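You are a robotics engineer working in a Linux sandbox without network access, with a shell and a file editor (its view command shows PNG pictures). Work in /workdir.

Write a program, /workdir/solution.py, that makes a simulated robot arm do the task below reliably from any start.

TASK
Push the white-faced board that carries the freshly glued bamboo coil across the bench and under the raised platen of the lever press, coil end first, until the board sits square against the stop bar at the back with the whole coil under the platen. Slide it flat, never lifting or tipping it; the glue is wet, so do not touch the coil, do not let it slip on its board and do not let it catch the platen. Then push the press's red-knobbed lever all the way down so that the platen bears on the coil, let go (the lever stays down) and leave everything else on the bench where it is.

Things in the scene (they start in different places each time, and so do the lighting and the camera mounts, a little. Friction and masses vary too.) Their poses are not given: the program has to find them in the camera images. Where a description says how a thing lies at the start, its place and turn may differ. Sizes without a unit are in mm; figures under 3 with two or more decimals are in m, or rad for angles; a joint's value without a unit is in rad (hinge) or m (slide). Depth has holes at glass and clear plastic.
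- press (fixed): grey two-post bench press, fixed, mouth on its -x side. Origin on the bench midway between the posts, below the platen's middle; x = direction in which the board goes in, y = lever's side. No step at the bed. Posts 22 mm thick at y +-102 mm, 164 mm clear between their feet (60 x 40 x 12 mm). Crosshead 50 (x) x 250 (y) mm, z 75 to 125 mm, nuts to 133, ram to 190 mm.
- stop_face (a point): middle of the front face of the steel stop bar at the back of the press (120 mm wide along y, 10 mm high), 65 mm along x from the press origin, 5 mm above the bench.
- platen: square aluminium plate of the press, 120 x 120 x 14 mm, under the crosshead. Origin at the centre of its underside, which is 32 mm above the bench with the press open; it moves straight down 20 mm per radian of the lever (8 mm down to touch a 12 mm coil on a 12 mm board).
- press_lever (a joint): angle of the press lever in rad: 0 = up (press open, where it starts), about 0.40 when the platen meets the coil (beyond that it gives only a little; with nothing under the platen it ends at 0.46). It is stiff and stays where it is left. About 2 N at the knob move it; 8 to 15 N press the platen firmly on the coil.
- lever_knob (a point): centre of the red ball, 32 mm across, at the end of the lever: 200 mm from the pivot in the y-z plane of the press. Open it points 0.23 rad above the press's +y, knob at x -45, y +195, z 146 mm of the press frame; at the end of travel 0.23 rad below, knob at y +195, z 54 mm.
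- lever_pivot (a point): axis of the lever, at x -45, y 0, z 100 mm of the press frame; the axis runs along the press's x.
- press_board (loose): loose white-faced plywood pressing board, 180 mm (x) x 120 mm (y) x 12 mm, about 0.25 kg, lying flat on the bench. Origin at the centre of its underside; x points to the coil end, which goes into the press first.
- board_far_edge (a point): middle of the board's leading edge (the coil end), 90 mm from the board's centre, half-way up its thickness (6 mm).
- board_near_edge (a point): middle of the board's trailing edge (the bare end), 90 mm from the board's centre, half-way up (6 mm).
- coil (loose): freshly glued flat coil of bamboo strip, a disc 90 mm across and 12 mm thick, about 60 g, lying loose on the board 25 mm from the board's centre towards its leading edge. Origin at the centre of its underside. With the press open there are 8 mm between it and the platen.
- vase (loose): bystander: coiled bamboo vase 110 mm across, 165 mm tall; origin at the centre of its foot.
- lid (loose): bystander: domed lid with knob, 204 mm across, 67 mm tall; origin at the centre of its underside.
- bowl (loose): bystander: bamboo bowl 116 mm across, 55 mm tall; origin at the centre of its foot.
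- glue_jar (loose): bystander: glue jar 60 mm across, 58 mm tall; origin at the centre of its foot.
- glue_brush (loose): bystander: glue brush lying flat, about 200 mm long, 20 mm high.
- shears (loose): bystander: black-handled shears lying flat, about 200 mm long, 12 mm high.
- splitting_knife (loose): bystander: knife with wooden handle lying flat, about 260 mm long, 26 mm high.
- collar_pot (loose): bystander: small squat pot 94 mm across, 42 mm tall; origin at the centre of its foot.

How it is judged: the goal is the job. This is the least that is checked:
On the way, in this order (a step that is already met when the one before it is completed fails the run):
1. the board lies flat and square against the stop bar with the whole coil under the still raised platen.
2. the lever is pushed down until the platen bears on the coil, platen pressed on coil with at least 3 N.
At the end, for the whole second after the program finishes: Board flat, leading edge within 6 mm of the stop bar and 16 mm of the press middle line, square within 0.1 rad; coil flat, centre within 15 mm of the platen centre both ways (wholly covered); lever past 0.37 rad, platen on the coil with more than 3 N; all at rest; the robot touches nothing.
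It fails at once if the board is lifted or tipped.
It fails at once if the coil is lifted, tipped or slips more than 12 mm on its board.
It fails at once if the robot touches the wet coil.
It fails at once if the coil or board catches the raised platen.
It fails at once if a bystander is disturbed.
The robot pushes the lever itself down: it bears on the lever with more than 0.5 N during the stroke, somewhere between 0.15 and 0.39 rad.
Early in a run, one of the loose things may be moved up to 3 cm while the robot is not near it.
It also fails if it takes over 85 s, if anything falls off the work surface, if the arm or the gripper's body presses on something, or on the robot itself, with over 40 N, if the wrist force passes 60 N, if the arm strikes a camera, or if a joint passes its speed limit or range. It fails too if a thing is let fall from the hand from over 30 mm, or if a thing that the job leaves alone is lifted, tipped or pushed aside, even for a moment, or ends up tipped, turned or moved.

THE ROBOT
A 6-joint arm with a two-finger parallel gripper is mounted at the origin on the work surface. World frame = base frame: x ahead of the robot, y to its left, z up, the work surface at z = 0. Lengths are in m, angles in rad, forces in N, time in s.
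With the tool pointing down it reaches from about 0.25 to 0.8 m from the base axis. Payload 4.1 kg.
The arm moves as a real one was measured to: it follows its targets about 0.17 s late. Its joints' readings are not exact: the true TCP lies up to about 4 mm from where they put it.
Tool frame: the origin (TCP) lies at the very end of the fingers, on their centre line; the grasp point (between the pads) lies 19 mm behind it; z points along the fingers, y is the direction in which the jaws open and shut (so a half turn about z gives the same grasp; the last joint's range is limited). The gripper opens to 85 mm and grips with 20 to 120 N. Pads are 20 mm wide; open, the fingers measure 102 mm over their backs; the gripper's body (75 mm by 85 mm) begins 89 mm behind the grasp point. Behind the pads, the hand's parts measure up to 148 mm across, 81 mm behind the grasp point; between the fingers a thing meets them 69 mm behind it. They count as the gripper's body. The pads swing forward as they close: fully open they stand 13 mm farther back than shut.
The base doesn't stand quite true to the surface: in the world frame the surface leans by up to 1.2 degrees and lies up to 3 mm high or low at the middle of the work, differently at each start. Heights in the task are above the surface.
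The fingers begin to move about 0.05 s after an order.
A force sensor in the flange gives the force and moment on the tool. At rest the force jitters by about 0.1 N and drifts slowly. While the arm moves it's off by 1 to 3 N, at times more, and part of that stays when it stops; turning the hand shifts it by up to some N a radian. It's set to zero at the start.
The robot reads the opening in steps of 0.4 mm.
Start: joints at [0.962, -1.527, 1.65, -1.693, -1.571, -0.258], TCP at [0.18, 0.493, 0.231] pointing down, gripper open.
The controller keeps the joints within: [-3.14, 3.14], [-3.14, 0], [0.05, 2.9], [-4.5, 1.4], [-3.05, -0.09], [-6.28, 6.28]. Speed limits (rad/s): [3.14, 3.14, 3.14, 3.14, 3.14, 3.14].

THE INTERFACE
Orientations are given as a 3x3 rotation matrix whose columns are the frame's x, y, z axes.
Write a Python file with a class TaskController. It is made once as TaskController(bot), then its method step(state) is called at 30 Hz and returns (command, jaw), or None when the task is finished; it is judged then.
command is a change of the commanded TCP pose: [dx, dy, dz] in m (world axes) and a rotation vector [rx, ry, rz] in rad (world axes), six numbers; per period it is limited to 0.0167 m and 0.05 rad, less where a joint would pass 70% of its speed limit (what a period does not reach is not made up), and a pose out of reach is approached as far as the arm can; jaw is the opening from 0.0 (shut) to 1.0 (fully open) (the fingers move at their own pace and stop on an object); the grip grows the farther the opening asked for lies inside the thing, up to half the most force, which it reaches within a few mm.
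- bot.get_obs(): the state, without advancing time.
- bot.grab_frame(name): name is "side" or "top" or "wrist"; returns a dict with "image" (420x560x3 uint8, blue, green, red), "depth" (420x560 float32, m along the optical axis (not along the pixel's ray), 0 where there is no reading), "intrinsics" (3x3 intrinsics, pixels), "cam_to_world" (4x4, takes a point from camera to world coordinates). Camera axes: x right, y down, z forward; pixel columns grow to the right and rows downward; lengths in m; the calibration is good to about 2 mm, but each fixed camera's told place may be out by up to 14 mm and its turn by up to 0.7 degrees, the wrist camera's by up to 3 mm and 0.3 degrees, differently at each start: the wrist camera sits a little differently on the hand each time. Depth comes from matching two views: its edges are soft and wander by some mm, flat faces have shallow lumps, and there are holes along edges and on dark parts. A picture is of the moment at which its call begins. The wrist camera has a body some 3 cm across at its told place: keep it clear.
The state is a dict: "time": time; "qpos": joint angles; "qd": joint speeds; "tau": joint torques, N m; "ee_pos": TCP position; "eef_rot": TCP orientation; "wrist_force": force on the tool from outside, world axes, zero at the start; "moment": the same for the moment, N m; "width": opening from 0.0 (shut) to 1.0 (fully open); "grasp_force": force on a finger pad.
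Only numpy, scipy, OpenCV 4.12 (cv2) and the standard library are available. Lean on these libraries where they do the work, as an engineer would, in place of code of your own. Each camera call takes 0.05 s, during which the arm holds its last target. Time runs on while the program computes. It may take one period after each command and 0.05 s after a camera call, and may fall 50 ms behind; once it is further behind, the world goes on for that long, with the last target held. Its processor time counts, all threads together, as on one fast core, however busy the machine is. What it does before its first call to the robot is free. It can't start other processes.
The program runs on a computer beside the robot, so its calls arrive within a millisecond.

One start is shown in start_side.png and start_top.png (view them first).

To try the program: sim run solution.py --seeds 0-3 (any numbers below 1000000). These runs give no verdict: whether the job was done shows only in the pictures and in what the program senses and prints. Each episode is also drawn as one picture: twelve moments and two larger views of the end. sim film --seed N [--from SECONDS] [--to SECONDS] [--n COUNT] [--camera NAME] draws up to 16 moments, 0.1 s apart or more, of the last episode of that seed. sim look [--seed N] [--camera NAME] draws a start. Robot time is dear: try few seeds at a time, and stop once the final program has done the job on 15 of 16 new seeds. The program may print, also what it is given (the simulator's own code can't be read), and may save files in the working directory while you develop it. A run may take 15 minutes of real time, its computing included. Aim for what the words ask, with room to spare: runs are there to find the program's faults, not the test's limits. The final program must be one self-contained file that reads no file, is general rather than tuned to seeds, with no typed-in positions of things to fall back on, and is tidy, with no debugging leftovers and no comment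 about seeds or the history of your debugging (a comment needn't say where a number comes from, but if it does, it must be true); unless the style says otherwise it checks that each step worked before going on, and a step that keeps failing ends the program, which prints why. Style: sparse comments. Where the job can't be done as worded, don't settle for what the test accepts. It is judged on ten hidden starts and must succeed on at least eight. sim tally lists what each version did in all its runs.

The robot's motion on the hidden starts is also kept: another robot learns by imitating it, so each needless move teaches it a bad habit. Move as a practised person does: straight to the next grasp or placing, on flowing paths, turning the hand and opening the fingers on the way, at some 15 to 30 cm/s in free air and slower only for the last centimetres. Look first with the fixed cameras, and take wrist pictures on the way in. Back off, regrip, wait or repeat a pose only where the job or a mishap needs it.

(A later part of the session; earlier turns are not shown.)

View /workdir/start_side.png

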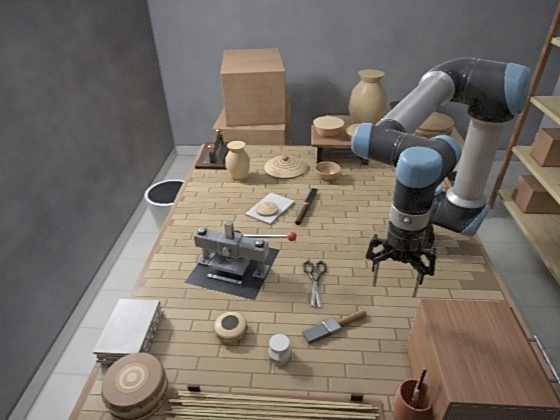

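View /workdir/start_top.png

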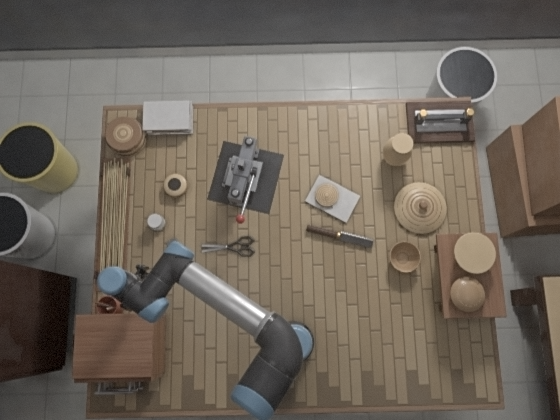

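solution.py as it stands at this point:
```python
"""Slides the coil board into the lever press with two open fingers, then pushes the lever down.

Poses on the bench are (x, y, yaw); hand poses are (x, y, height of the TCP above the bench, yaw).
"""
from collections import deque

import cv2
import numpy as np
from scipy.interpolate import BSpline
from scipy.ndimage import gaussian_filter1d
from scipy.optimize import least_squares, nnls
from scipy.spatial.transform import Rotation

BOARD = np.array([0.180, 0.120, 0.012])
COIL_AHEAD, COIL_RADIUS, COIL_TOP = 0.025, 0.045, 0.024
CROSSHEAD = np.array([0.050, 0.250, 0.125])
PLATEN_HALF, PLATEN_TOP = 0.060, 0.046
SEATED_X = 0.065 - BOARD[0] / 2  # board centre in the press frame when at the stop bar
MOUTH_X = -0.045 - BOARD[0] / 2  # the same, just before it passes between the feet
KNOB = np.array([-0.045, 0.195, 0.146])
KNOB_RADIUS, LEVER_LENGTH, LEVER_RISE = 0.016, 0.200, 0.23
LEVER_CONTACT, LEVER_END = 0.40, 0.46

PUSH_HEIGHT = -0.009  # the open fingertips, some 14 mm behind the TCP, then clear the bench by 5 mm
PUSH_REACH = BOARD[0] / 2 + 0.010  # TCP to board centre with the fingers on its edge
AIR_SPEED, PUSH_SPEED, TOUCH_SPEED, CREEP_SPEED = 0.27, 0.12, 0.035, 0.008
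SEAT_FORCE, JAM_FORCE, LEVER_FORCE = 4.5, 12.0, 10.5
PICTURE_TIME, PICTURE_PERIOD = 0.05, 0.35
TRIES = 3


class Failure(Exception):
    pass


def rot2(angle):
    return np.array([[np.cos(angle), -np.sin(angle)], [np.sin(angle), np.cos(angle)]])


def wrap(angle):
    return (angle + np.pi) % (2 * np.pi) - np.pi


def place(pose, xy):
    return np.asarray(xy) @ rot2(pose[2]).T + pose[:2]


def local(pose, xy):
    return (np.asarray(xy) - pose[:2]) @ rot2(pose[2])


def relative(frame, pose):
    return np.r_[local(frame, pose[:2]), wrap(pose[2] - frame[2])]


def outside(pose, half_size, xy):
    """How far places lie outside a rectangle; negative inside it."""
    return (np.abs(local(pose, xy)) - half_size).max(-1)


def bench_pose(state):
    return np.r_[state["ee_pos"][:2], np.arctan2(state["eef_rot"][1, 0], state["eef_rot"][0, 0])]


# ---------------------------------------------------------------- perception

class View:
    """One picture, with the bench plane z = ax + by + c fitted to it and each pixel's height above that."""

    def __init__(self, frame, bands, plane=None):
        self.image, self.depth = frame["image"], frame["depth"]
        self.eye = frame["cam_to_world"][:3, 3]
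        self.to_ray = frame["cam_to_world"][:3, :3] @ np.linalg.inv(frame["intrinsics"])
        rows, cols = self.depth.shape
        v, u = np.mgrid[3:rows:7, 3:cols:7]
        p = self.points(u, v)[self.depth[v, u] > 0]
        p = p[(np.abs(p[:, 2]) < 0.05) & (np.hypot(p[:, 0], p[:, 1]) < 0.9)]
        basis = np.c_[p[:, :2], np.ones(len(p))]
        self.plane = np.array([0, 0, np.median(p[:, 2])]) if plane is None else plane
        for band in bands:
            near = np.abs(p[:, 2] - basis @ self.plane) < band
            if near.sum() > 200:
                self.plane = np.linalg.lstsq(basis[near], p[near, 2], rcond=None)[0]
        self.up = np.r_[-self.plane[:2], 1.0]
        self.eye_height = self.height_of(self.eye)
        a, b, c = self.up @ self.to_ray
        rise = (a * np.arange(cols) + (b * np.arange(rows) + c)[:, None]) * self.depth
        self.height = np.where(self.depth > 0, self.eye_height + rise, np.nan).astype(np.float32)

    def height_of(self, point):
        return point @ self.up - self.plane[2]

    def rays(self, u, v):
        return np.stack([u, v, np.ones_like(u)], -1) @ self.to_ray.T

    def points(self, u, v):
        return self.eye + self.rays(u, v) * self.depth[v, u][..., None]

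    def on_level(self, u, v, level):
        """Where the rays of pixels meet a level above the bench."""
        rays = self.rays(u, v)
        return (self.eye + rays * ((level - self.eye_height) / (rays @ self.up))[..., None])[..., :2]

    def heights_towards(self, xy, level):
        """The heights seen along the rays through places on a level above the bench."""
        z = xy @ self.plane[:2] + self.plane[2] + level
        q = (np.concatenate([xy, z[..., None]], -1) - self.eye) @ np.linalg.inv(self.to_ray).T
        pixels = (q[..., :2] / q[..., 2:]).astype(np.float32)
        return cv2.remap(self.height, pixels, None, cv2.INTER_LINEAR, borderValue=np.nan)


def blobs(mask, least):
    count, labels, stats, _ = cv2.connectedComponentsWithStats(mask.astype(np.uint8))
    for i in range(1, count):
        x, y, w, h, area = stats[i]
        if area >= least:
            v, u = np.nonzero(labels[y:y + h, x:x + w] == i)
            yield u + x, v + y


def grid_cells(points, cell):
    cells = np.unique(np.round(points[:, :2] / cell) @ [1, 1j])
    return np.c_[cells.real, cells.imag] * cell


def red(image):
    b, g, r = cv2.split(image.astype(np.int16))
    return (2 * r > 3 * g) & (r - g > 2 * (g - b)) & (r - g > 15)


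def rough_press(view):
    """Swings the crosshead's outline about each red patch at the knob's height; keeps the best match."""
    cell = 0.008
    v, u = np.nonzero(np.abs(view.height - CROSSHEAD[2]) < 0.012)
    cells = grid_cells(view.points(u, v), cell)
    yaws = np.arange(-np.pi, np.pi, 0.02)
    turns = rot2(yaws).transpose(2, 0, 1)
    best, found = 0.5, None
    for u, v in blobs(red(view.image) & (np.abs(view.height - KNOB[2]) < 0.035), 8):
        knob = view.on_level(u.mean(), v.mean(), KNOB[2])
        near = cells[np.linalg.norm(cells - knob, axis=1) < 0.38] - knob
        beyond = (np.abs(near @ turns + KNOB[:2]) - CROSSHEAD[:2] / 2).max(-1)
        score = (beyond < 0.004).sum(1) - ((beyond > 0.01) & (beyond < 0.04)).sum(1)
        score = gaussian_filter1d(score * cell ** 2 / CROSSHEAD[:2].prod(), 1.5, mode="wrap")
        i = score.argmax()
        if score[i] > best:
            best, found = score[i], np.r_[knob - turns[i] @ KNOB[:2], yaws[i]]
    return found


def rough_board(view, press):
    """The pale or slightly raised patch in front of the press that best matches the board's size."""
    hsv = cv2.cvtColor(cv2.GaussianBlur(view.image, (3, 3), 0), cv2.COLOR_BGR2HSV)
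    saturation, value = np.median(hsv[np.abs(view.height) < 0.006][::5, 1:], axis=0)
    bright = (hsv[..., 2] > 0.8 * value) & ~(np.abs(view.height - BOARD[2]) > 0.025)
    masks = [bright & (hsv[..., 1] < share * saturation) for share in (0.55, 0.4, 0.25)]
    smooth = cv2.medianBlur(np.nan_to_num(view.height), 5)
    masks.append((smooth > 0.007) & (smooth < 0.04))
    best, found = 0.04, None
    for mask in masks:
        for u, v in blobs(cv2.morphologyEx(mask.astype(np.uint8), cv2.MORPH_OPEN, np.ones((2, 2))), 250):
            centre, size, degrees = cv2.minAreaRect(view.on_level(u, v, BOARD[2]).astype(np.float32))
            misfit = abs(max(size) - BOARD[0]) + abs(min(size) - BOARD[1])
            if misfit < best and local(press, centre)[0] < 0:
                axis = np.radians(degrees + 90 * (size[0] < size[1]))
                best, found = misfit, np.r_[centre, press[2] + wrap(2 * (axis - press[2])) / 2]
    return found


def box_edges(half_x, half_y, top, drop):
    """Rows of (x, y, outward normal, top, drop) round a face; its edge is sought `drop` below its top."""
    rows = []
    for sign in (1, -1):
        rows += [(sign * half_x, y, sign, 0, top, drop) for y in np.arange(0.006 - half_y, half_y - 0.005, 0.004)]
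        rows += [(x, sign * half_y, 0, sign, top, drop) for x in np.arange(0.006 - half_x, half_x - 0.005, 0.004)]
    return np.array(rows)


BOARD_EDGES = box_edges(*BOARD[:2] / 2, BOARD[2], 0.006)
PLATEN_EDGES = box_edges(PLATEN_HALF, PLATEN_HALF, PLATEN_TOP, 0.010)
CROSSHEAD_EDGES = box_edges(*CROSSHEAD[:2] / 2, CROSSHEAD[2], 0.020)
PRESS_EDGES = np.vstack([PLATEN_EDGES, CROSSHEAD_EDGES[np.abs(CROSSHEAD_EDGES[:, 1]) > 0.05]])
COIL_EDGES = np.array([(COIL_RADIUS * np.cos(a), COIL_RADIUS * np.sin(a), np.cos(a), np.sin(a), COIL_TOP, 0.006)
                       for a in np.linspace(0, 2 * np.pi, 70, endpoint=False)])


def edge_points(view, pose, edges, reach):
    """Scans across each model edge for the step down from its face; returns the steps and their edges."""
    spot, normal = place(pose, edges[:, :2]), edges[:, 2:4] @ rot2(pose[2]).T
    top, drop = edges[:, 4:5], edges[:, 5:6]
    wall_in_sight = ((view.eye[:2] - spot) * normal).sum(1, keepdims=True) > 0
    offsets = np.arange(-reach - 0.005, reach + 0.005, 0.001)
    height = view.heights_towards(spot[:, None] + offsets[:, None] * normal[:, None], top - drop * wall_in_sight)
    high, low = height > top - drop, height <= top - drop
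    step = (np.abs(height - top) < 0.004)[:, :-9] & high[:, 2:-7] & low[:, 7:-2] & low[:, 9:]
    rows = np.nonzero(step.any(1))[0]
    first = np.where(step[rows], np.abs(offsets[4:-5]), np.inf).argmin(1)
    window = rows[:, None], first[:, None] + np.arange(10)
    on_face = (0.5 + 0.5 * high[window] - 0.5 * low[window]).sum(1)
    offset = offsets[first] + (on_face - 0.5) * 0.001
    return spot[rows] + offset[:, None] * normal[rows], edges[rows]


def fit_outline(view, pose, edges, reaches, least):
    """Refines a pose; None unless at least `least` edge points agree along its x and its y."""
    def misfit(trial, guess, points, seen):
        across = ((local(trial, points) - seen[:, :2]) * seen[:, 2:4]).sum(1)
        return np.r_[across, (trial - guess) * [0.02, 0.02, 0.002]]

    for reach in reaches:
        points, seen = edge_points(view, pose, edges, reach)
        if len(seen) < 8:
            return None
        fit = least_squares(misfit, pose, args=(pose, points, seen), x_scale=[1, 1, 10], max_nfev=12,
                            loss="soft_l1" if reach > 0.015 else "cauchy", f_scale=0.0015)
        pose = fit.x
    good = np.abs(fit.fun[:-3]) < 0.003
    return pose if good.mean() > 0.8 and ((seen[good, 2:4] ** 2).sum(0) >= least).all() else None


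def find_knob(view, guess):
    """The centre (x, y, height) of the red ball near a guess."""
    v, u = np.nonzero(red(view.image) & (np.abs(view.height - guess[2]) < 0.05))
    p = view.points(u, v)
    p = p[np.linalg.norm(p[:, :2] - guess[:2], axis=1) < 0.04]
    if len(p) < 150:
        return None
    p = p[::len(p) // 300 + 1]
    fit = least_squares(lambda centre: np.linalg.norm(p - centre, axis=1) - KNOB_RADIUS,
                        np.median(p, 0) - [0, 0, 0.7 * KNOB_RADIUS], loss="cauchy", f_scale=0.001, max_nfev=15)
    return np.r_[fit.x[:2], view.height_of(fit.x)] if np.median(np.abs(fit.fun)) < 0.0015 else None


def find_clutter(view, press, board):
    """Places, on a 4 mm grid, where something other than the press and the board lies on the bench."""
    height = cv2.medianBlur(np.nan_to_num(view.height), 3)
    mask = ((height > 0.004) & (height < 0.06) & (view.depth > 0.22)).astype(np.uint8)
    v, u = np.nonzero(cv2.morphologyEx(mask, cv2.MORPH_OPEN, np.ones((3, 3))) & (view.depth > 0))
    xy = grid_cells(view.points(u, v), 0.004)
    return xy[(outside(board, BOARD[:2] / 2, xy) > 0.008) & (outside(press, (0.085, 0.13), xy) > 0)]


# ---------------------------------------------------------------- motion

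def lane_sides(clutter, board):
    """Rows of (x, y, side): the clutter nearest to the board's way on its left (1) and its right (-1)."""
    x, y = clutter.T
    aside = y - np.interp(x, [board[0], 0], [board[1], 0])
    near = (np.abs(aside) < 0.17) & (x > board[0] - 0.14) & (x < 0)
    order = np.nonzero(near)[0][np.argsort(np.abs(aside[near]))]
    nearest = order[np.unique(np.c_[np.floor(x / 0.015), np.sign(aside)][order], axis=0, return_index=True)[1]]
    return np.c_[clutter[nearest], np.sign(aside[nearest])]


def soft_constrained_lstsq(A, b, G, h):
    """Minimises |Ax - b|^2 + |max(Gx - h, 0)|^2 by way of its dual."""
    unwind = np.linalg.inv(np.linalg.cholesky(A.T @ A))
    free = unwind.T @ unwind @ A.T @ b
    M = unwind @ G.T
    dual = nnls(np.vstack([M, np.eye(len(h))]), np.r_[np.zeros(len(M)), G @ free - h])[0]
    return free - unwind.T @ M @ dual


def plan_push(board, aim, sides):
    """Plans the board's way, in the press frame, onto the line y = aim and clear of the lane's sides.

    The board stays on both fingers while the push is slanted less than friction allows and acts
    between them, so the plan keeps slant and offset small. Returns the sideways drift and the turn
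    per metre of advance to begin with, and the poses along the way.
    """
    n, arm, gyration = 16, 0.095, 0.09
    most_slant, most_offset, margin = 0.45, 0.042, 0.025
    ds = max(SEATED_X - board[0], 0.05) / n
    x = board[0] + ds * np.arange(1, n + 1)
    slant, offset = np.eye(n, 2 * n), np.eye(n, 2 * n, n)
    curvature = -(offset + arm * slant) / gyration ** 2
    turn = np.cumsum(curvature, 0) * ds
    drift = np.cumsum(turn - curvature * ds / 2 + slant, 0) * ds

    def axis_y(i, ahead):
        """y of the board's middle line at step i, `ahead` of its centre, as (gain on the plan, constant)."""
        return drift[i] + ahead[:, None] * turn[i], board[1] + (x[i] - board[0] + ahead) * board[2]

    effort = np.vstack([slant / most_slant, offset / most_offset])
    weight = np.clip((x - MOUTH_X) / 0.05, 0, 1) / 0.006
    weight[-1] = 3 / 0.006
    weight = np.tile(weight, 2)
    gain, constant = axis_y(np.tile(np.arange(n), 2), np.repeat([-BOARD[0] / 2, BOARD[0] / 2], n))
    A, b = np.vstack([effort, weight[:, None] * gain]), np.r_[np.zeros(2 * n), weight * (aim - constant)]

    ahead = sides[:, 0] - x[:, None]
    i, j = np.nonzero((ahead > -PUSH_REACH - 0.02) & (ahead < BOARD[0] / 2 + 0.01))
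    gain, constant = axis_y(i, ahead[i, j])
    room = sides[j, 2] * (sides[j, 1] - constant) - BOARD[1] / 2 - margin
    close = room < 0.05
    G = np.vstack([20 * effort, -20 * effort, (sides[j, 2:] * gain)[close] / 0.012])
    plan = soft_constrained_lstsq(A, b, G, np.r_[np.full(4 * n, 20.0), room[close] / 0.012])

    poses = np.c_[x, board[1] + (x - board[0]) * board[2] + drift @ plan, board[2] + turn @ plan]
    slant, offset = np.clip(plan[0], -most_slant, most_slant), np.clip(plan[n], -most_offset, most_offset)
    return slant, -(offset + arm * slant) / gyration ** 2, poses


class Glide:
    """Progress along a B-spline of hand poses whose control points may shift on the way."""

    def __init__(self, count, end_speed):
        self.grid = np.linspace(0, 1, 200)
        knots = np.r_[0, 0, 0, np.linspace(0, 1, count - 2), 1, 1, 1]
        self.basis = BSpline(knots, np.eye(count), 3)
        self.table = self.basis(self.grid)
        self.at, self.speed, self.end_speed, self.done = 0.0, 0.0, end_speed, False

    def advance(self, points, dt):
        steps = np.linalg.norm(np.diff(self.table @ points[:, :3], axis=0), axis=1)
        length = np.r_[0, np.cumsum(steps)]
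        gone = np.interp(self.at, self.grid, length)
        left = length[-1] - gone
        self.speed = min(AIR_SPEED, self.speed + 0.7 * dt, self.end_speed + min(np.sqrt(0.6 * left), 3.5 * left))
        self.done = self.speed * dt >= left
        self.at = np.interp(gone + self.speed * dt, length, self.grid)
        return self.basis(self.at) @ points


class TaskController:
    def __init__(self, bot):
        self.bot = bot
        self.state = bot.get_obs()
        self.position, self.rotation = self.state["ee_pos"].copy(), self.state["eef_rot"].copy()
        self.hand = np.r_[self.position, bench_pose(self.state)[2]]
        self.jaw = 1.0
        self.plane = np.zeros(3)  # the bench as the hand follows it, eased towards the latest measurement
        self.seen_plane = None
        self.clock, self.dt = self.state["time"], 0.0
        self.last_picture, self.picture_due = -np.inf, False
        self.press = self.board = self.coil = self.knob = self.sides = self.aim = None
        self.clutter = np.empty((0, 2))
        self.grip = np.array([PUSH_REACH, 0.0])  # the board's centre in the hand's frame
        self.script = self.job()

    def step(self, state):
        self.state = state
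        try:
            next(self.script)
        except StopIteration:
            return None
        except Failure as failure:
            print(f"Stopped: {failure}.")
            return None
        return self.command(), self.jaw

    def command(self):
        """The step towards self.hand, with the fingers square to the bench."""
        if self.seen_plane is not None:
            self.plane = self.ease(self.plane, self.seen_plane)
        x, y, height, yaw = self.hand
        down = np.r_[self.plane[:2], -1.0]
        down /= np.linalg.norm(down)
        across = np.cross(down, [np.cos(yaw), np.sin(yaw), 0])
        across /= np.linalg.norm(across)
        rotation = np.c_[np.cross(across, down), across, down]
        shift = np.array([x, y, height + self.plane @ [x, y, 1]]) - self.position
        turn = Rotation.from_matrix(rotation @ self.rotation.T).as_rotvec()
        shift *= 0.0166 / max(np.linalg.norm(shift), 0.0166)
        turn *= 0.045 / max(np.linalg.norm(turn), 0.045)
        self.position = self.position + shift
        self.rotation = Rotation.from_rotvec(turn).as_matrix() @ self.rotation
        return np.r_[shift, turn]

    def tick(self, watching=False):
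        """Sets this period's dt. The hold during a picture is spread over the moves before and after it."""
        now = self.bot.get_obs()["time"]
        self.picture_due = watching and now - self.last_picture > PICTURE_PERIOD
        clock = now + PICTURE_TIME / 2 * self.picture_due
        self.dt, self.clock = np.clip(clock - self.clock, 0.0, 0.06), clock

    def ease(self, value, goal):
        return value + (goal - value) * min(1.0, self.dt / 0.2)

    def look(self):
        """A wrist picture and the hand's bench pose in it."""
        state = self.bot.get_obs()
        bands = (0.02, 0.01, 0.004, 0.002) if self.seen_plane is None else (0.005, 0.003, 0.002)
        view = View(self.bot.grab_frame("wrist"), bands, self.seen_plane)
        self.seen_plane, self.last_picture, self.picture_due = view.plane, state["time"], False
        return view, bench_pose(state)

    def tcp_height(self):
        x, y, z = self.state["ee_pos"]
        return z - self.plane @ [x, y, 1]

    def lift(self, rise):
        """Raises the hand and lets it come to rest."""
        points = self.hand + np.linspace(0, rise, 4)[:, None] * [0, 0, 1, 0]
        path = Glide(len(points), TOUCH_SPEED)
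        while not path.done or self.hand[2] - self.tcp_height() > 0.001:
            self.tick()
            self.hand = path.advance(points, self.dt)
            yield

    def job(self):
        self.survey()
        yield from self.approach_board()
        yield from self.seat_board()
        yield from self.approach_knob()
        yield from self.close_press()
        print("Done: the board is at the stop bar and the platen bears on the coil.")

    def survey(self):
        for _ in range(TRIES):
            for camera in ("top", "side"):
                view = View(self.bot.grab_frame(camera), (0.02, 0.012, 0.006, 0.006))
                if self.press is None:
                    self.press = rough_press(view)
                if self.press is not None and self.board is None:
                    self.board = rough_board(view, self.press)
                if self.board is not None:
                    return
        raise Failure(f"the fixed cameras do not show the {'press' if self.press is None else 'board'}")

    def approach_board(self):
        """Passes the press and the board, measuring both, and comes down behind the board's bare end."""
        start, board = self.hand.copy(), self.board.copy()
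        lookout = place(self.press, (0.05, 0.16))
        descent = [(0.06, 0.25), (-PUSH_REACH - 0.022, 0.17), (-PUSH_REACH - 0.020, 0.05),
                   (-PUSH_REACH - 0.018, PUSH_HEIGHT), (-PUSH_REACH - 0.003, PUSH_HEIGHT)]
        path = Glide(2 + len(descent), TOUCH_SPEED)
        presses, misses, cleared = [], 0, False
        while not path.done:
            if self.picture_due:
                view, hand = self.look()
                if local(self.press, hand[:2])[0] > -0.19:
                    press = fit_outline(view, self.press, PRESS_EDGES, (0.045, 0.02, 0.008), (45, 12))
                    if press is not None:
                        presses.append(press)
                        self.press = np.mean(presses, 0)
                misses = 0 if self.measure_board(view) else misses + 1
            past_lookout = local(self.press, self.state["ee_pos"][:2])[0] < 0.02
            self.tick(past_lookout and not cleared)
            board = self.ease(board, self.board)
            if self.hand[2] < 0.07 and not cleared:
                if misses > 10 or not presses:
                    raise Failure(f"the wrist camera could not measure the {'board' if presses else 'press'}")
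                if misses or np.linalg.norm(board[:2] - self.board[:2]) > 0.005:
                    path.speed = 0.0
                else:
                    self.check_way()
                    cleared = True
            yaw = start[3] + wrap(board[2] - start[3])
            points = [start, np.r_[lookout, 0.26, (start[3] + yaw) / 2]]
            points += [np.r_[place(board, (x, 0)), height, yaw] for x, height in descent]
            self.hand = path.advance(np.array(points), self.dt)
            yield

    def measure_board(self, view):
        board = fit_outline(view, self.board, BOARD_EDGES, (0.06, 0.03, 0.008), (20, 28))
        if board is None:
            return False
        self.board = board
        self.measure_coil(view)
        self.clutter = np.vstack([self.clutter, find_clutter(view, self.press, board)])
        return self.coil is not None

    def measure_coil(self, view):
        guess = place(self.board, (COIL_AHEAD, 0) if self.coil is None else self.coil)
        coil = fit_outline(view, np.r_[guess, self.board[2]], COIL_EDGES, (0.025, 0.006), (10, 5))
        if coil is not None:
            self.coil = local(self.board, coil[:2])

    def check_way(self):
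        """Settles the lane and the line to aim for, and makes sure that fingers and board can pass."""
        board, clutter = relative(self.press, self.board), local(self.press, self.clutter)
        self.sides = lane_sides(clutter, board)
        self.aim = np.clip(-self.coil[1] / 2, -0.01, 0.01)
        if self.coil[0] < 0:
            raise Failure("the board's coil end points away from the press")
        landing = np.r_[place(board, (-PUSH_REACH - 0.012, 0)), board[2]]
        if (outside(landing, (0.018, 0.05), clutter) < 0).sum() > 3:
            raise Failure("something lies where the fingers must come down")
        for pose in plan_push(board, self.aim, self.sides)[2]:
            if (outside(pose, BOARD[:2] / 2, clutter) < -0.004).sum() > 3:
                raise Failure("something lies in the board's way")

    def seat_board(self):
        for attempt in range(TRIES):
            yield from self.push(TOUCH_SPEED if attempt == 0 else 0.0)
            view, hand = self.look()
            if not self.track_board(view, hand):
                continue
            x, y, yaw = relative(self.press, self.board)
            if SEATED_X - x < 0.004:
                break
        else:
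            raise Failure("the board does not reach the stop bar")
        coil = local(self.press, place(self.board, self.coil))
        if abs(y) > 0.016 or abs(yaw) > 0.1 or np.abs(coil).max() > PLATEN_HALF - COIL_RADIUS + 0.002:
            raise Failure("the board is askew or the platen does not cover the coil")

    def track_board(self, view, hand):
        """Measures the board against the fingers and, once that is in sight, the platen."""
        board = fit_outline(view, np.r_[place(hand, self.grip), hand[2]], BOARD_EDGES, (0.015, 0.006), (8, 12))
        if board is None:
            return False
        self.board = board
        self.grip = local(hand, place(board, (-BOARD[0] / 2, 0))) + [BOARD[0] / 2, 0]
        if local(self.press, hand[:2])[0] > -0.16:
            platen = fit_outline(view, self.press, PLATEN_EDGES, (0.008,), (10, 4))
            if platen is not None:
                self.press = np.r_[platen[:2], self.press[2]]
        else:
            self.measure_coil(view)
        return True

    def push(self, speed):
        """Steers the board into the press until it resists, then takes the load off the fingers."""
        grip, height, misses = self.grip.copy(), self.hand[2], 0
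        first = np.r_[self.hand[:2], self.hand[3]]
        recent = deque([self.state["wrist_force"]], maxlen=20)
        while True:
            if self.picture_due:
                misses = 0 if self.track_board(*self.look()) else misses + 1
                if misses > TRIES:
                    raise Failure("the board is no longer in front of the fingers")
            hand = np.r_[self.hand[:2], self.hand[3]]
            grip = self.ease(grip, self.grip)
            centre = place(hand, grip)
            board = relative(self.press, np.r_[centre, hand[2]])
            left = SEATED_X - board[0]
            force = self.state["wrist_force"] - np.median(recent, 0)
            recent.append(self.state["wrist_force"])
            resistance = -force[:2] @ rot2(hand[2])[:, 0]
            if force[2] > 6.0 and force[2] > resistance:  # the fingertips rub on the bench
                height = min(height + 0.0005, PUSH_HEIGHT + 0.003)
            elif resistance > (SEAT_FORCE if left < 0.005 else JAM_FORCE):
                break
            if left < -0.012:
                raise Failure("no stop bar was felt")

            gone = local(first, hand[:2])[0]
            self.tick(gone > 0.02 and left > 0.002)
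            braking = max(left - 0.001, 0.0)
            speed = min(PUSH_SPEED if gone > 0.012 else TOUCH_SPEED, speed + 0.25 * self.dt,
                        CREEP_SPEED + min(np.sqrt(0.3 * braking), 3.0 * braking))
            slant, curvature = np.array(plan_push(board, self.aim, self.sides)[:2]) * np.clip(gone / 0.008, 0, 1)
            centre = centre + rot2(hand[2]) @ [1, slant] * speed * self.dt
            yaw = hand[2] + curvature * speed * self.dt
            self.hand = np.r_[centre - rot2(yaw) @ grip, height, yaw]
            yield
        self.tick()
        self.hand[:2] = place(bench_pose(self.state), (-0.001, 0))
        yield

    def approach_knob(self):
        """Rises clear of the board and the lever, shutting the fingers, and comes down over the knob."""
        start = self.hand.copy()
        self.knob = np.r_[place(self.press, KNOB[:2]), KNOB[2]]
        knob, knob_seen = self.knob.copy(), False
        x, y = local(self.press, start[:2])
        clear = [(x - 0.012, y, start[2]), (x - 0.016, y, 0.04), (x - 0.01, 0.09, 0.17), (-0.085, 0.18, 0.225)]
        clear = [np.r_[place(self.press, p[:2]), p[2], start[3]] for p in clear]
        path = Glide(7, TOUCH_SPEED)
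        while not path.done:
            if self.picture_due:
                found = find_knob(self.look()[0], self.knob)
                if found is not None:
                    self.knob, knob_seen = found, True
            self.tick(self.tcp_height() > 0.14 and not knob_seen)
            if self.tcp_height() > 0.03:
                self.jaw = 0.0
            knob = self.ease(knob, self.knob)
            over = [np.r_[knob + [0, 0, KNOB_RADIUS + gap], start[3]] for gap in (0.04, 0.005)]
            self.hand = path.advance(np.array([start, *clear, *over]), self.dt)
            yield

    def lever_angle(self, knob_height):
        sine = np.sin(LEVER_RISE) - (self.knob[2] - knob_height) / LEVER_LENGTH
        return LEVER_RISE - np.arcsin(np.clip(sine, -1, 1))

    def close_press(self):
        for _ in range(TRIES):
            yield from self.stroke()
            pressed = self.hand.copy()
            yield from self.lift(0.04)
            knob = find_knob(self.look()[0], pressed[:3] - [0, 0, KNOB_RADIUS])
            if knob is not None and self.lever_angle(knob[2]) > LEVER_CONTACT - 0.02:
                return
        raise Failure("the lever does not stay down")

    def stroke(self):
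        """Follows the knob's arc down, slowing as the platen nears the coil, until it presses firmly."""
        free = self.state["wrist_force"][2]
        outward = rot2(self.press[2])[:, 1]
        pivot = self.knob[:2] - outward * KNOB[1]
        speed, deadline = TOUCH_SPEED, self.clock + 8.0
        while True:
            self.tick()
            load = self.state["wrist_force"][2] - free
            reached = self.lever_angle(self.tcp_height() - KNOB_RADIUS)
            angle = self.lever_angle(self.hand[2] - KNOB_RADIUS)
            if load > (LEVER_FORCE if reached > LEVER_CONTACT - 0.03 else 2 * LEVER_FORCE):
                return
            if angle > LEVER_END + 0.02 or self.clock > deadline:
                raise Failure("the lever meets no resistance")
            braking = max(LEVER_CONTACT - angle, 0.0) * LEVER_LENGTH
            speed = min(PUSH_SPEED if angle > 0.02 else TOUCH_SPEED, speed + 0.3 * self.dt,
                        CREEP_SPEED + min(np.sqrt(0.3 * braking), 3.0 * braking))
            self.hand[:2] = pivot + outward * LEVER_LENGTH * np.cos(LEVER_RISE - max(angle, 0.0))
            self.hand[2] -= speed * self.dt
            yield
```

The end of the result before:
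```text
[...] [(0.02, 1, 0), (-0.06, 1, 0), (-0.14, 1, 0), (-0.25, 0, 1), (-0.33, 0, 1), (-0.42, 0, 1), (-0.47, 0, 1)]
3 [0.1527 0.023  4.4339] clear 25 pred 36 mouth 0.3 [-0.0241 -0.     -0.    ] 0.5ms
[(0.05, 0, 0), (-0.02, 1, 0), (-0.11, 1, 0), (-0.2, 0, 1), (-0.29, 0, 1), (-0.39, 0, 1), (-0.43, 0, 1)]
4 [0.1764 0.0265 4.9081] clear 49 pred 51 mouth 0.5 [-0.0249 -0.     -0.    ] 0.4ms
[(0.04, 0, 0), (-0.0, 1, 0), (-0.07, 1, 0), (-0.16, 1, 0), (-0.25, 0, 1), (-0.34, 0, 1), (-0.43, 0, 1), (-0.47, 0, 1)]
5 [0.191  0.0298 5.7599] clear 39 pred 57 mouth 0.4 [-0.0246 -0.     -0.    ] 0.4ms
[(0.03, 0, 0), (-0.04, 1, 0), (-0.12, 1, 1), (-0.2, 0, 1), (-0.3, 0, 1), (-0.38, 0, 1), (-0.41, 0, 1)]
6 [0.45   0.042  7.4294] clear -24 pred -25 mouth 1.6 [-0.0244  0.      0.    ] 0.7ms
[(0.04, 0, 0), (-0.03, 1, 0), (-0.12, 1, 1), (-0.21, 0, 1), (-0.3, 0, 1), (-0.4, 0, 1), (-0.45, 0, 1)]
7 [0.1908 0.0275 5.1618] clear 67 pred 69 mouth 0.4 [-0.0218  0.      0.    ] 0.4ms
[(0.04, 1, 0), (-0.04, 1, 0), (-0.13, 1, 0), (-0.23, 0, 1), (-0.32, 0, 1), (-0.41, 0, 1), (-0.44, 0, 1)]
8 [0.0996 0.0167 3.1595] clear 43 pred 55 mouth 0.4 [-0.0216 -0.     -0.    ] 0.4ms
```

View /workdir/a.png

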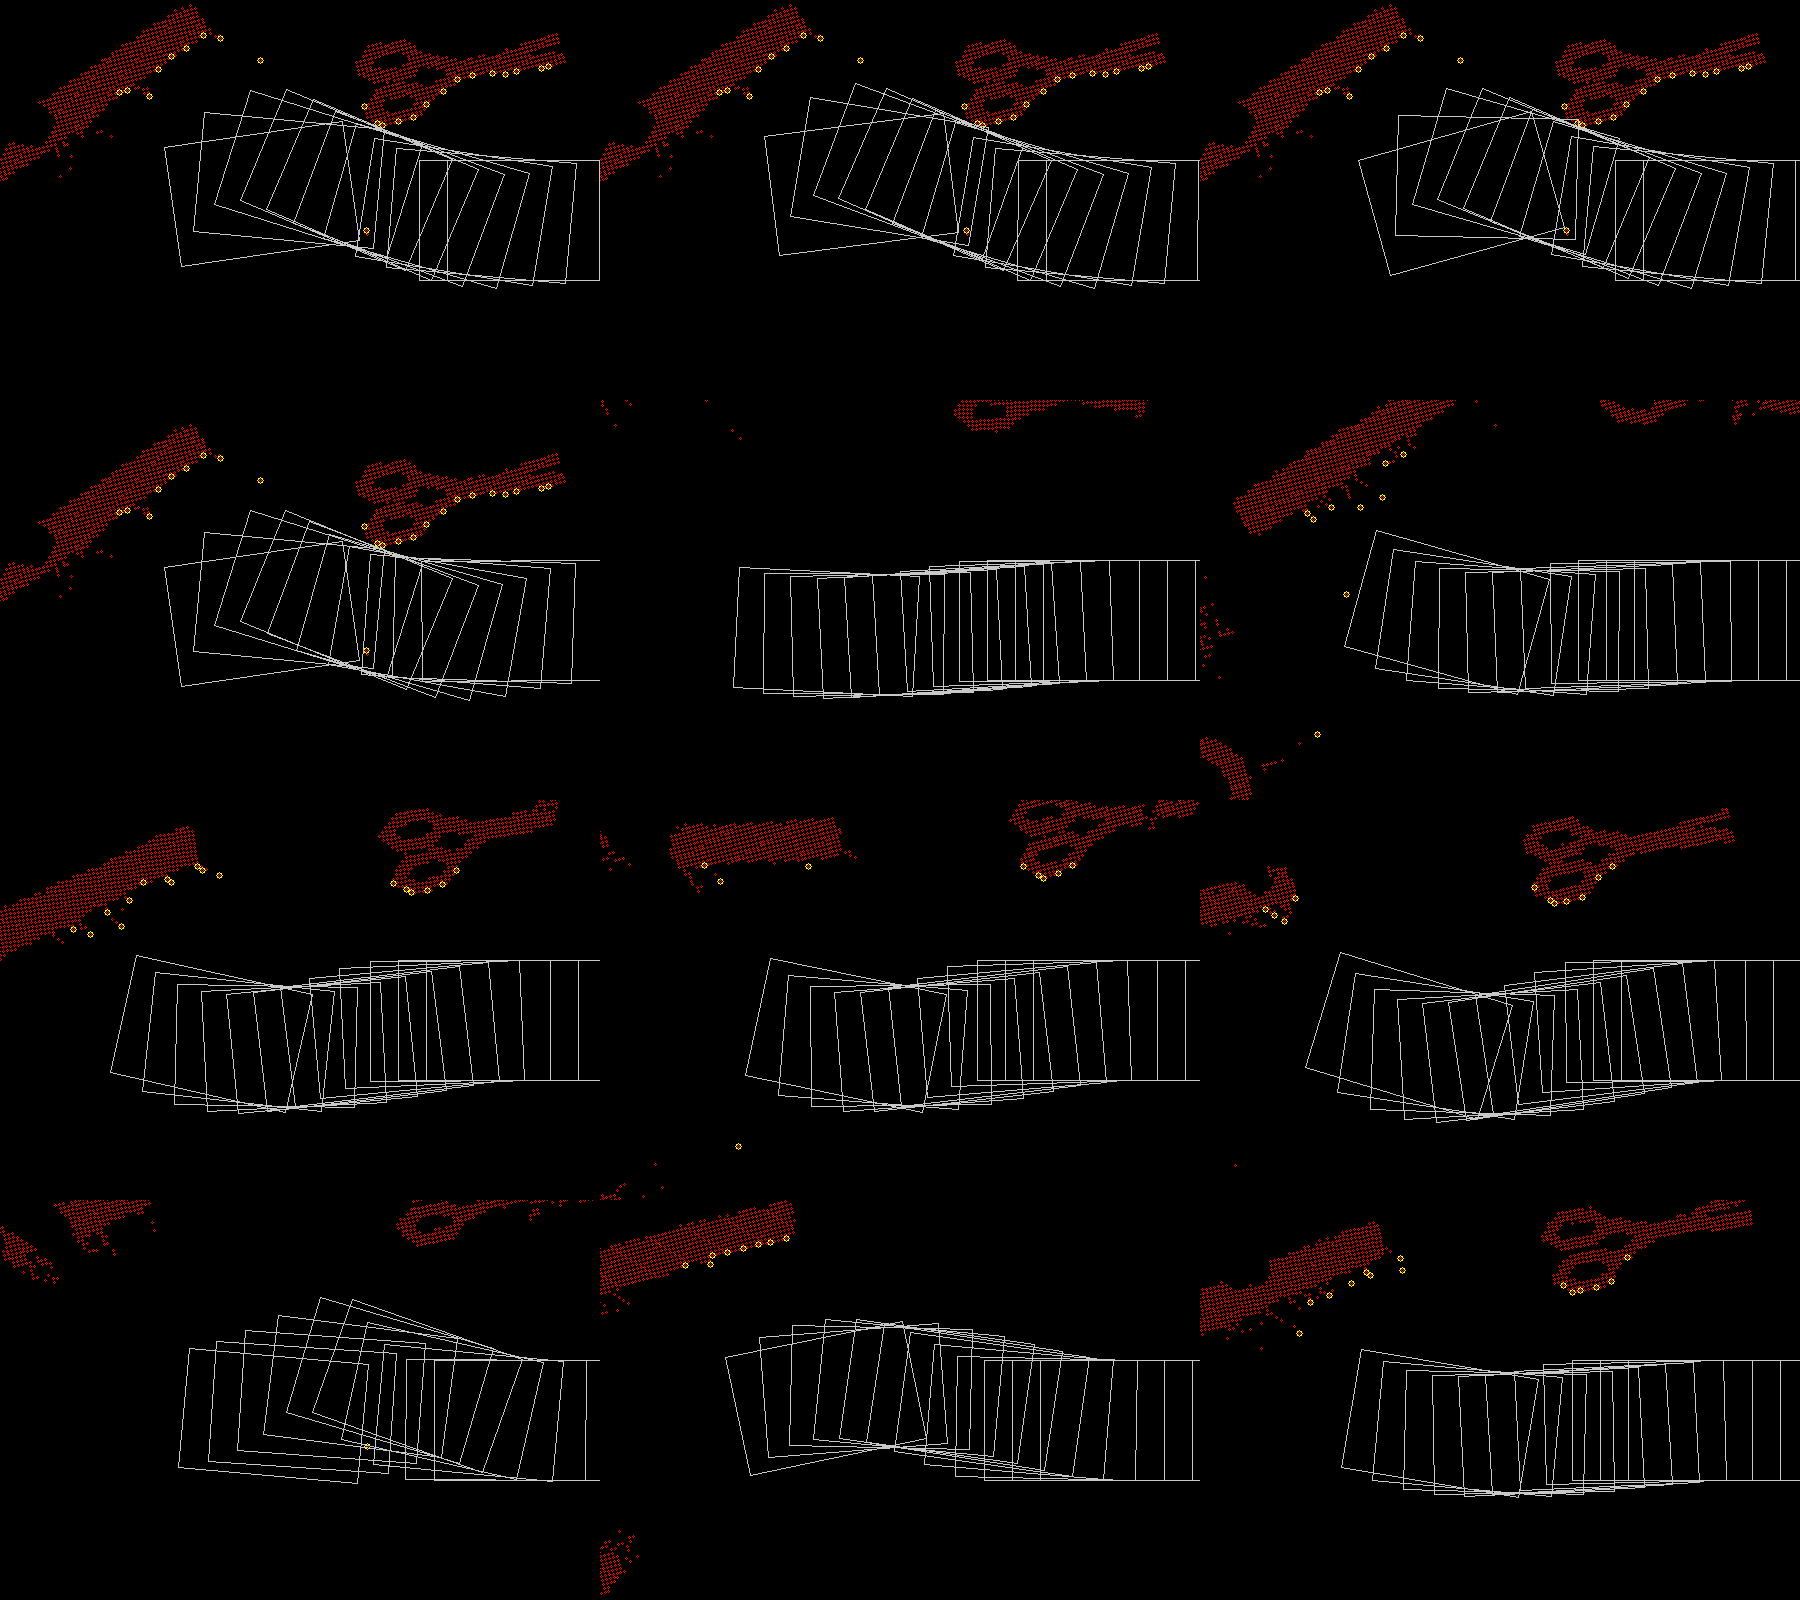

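```bash
cd /workdir; python3 - <<'E'
s=open('solution.py').read()
i=s.index("    height = cv2.medianBlur(np.nan_to_num(view.height), 3)\n    mask = ((");j=s.index("    xy = grid_cells(view.points(u, v), 0.004)")
s=s[:i]+'''    tall = (view.height > 0.06) | ((view.depth > 0) & (view.depth < 0.22))
    smeared = cv2.dilate(tall.astype(np.uint8), np.ones((17, 17))) > 0  # depth is unsound beside tall things
    raised = (cv2.medianBlur(np.nan_to_num(view.height), 3) > 0.004) & (view.height > 0.004) & ~smeared
    _, labels, stats, _ = cv2.connectedComponentsWithStats(raised.astype(np.uint8))
    v, u = np.nonzero(raised & (stats[:, cv2.CC_STAT_AREA] > 60)[labels])
'''+s[j:]
open('solution.py','w').write(s)
E
sed -i 's/^    print(ps)//' t6.py; OMP_NUM_THREADS=1 python3 t6.py
```

View /workdir/a.png

```text
0 [0.3381 0.042  9.1511] clear 8 pred 9 mouth 0.4 [-0.0216 -0.     -0.    ] 1.7ms
0 +10 [ 0.45   0.042 10.463] clear 1 pred 2 mouth 0.6 [-0.0244 -0.     -0.    ] 1.7ms
0 +.15 [ 0.45   0.042 10.463] clear -3 pred -3 mouth 0.2 [-0.025  0.     0.   ] 2.1ms
0 -20 both [0.2957 0.042  8.6534] clear 8 pred 9 mouth 1.5 [-0.0244 -0.      0.0007] 2.5ms
1 [0.0754 0.0096 1.7733] clear 129 pred 129 mouth 0.1 [-0.0229 -0.     -0.    ] 0.6ms
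2 [0.1375 0.0233 4.4876] clear 36 pred 55 mouth 0.8 [-0.0238 -0.     -0.    ] 0.5ms
3 [0.1527 0.023  4.4339] clear 41 pred 58 mouth 0.3 [-0.0241 -0.     -0.    ] 0.6ms
4 [0.1764 0.0265 4.9081] clear 80 pred 82 mouth 0.5 [-0.0249 -0.     -0.    ] 0.4ms
5 [0.191  0.0298 5.7599] clear 44 pred 57 mouth 0.4 [-0.0246 -0.     -0.    ] 0.5ms
6 [0.0492 0.0087 1.6457] clear 106 pred 115 mouth 0.4 [-0.0231 -0.     -0.    ] 0.4ms
7 [0.1908 0.0275 5.1618] clear 69 pred 69 mouth 0.4 [-0.0218  0.      0.    ] 0.6ms
8 [0.0996 0.0167 3.1595] clear 53 pred 65 mouth 0.4 [-0.0216 -0.     -0.    ] 0.5ms
```

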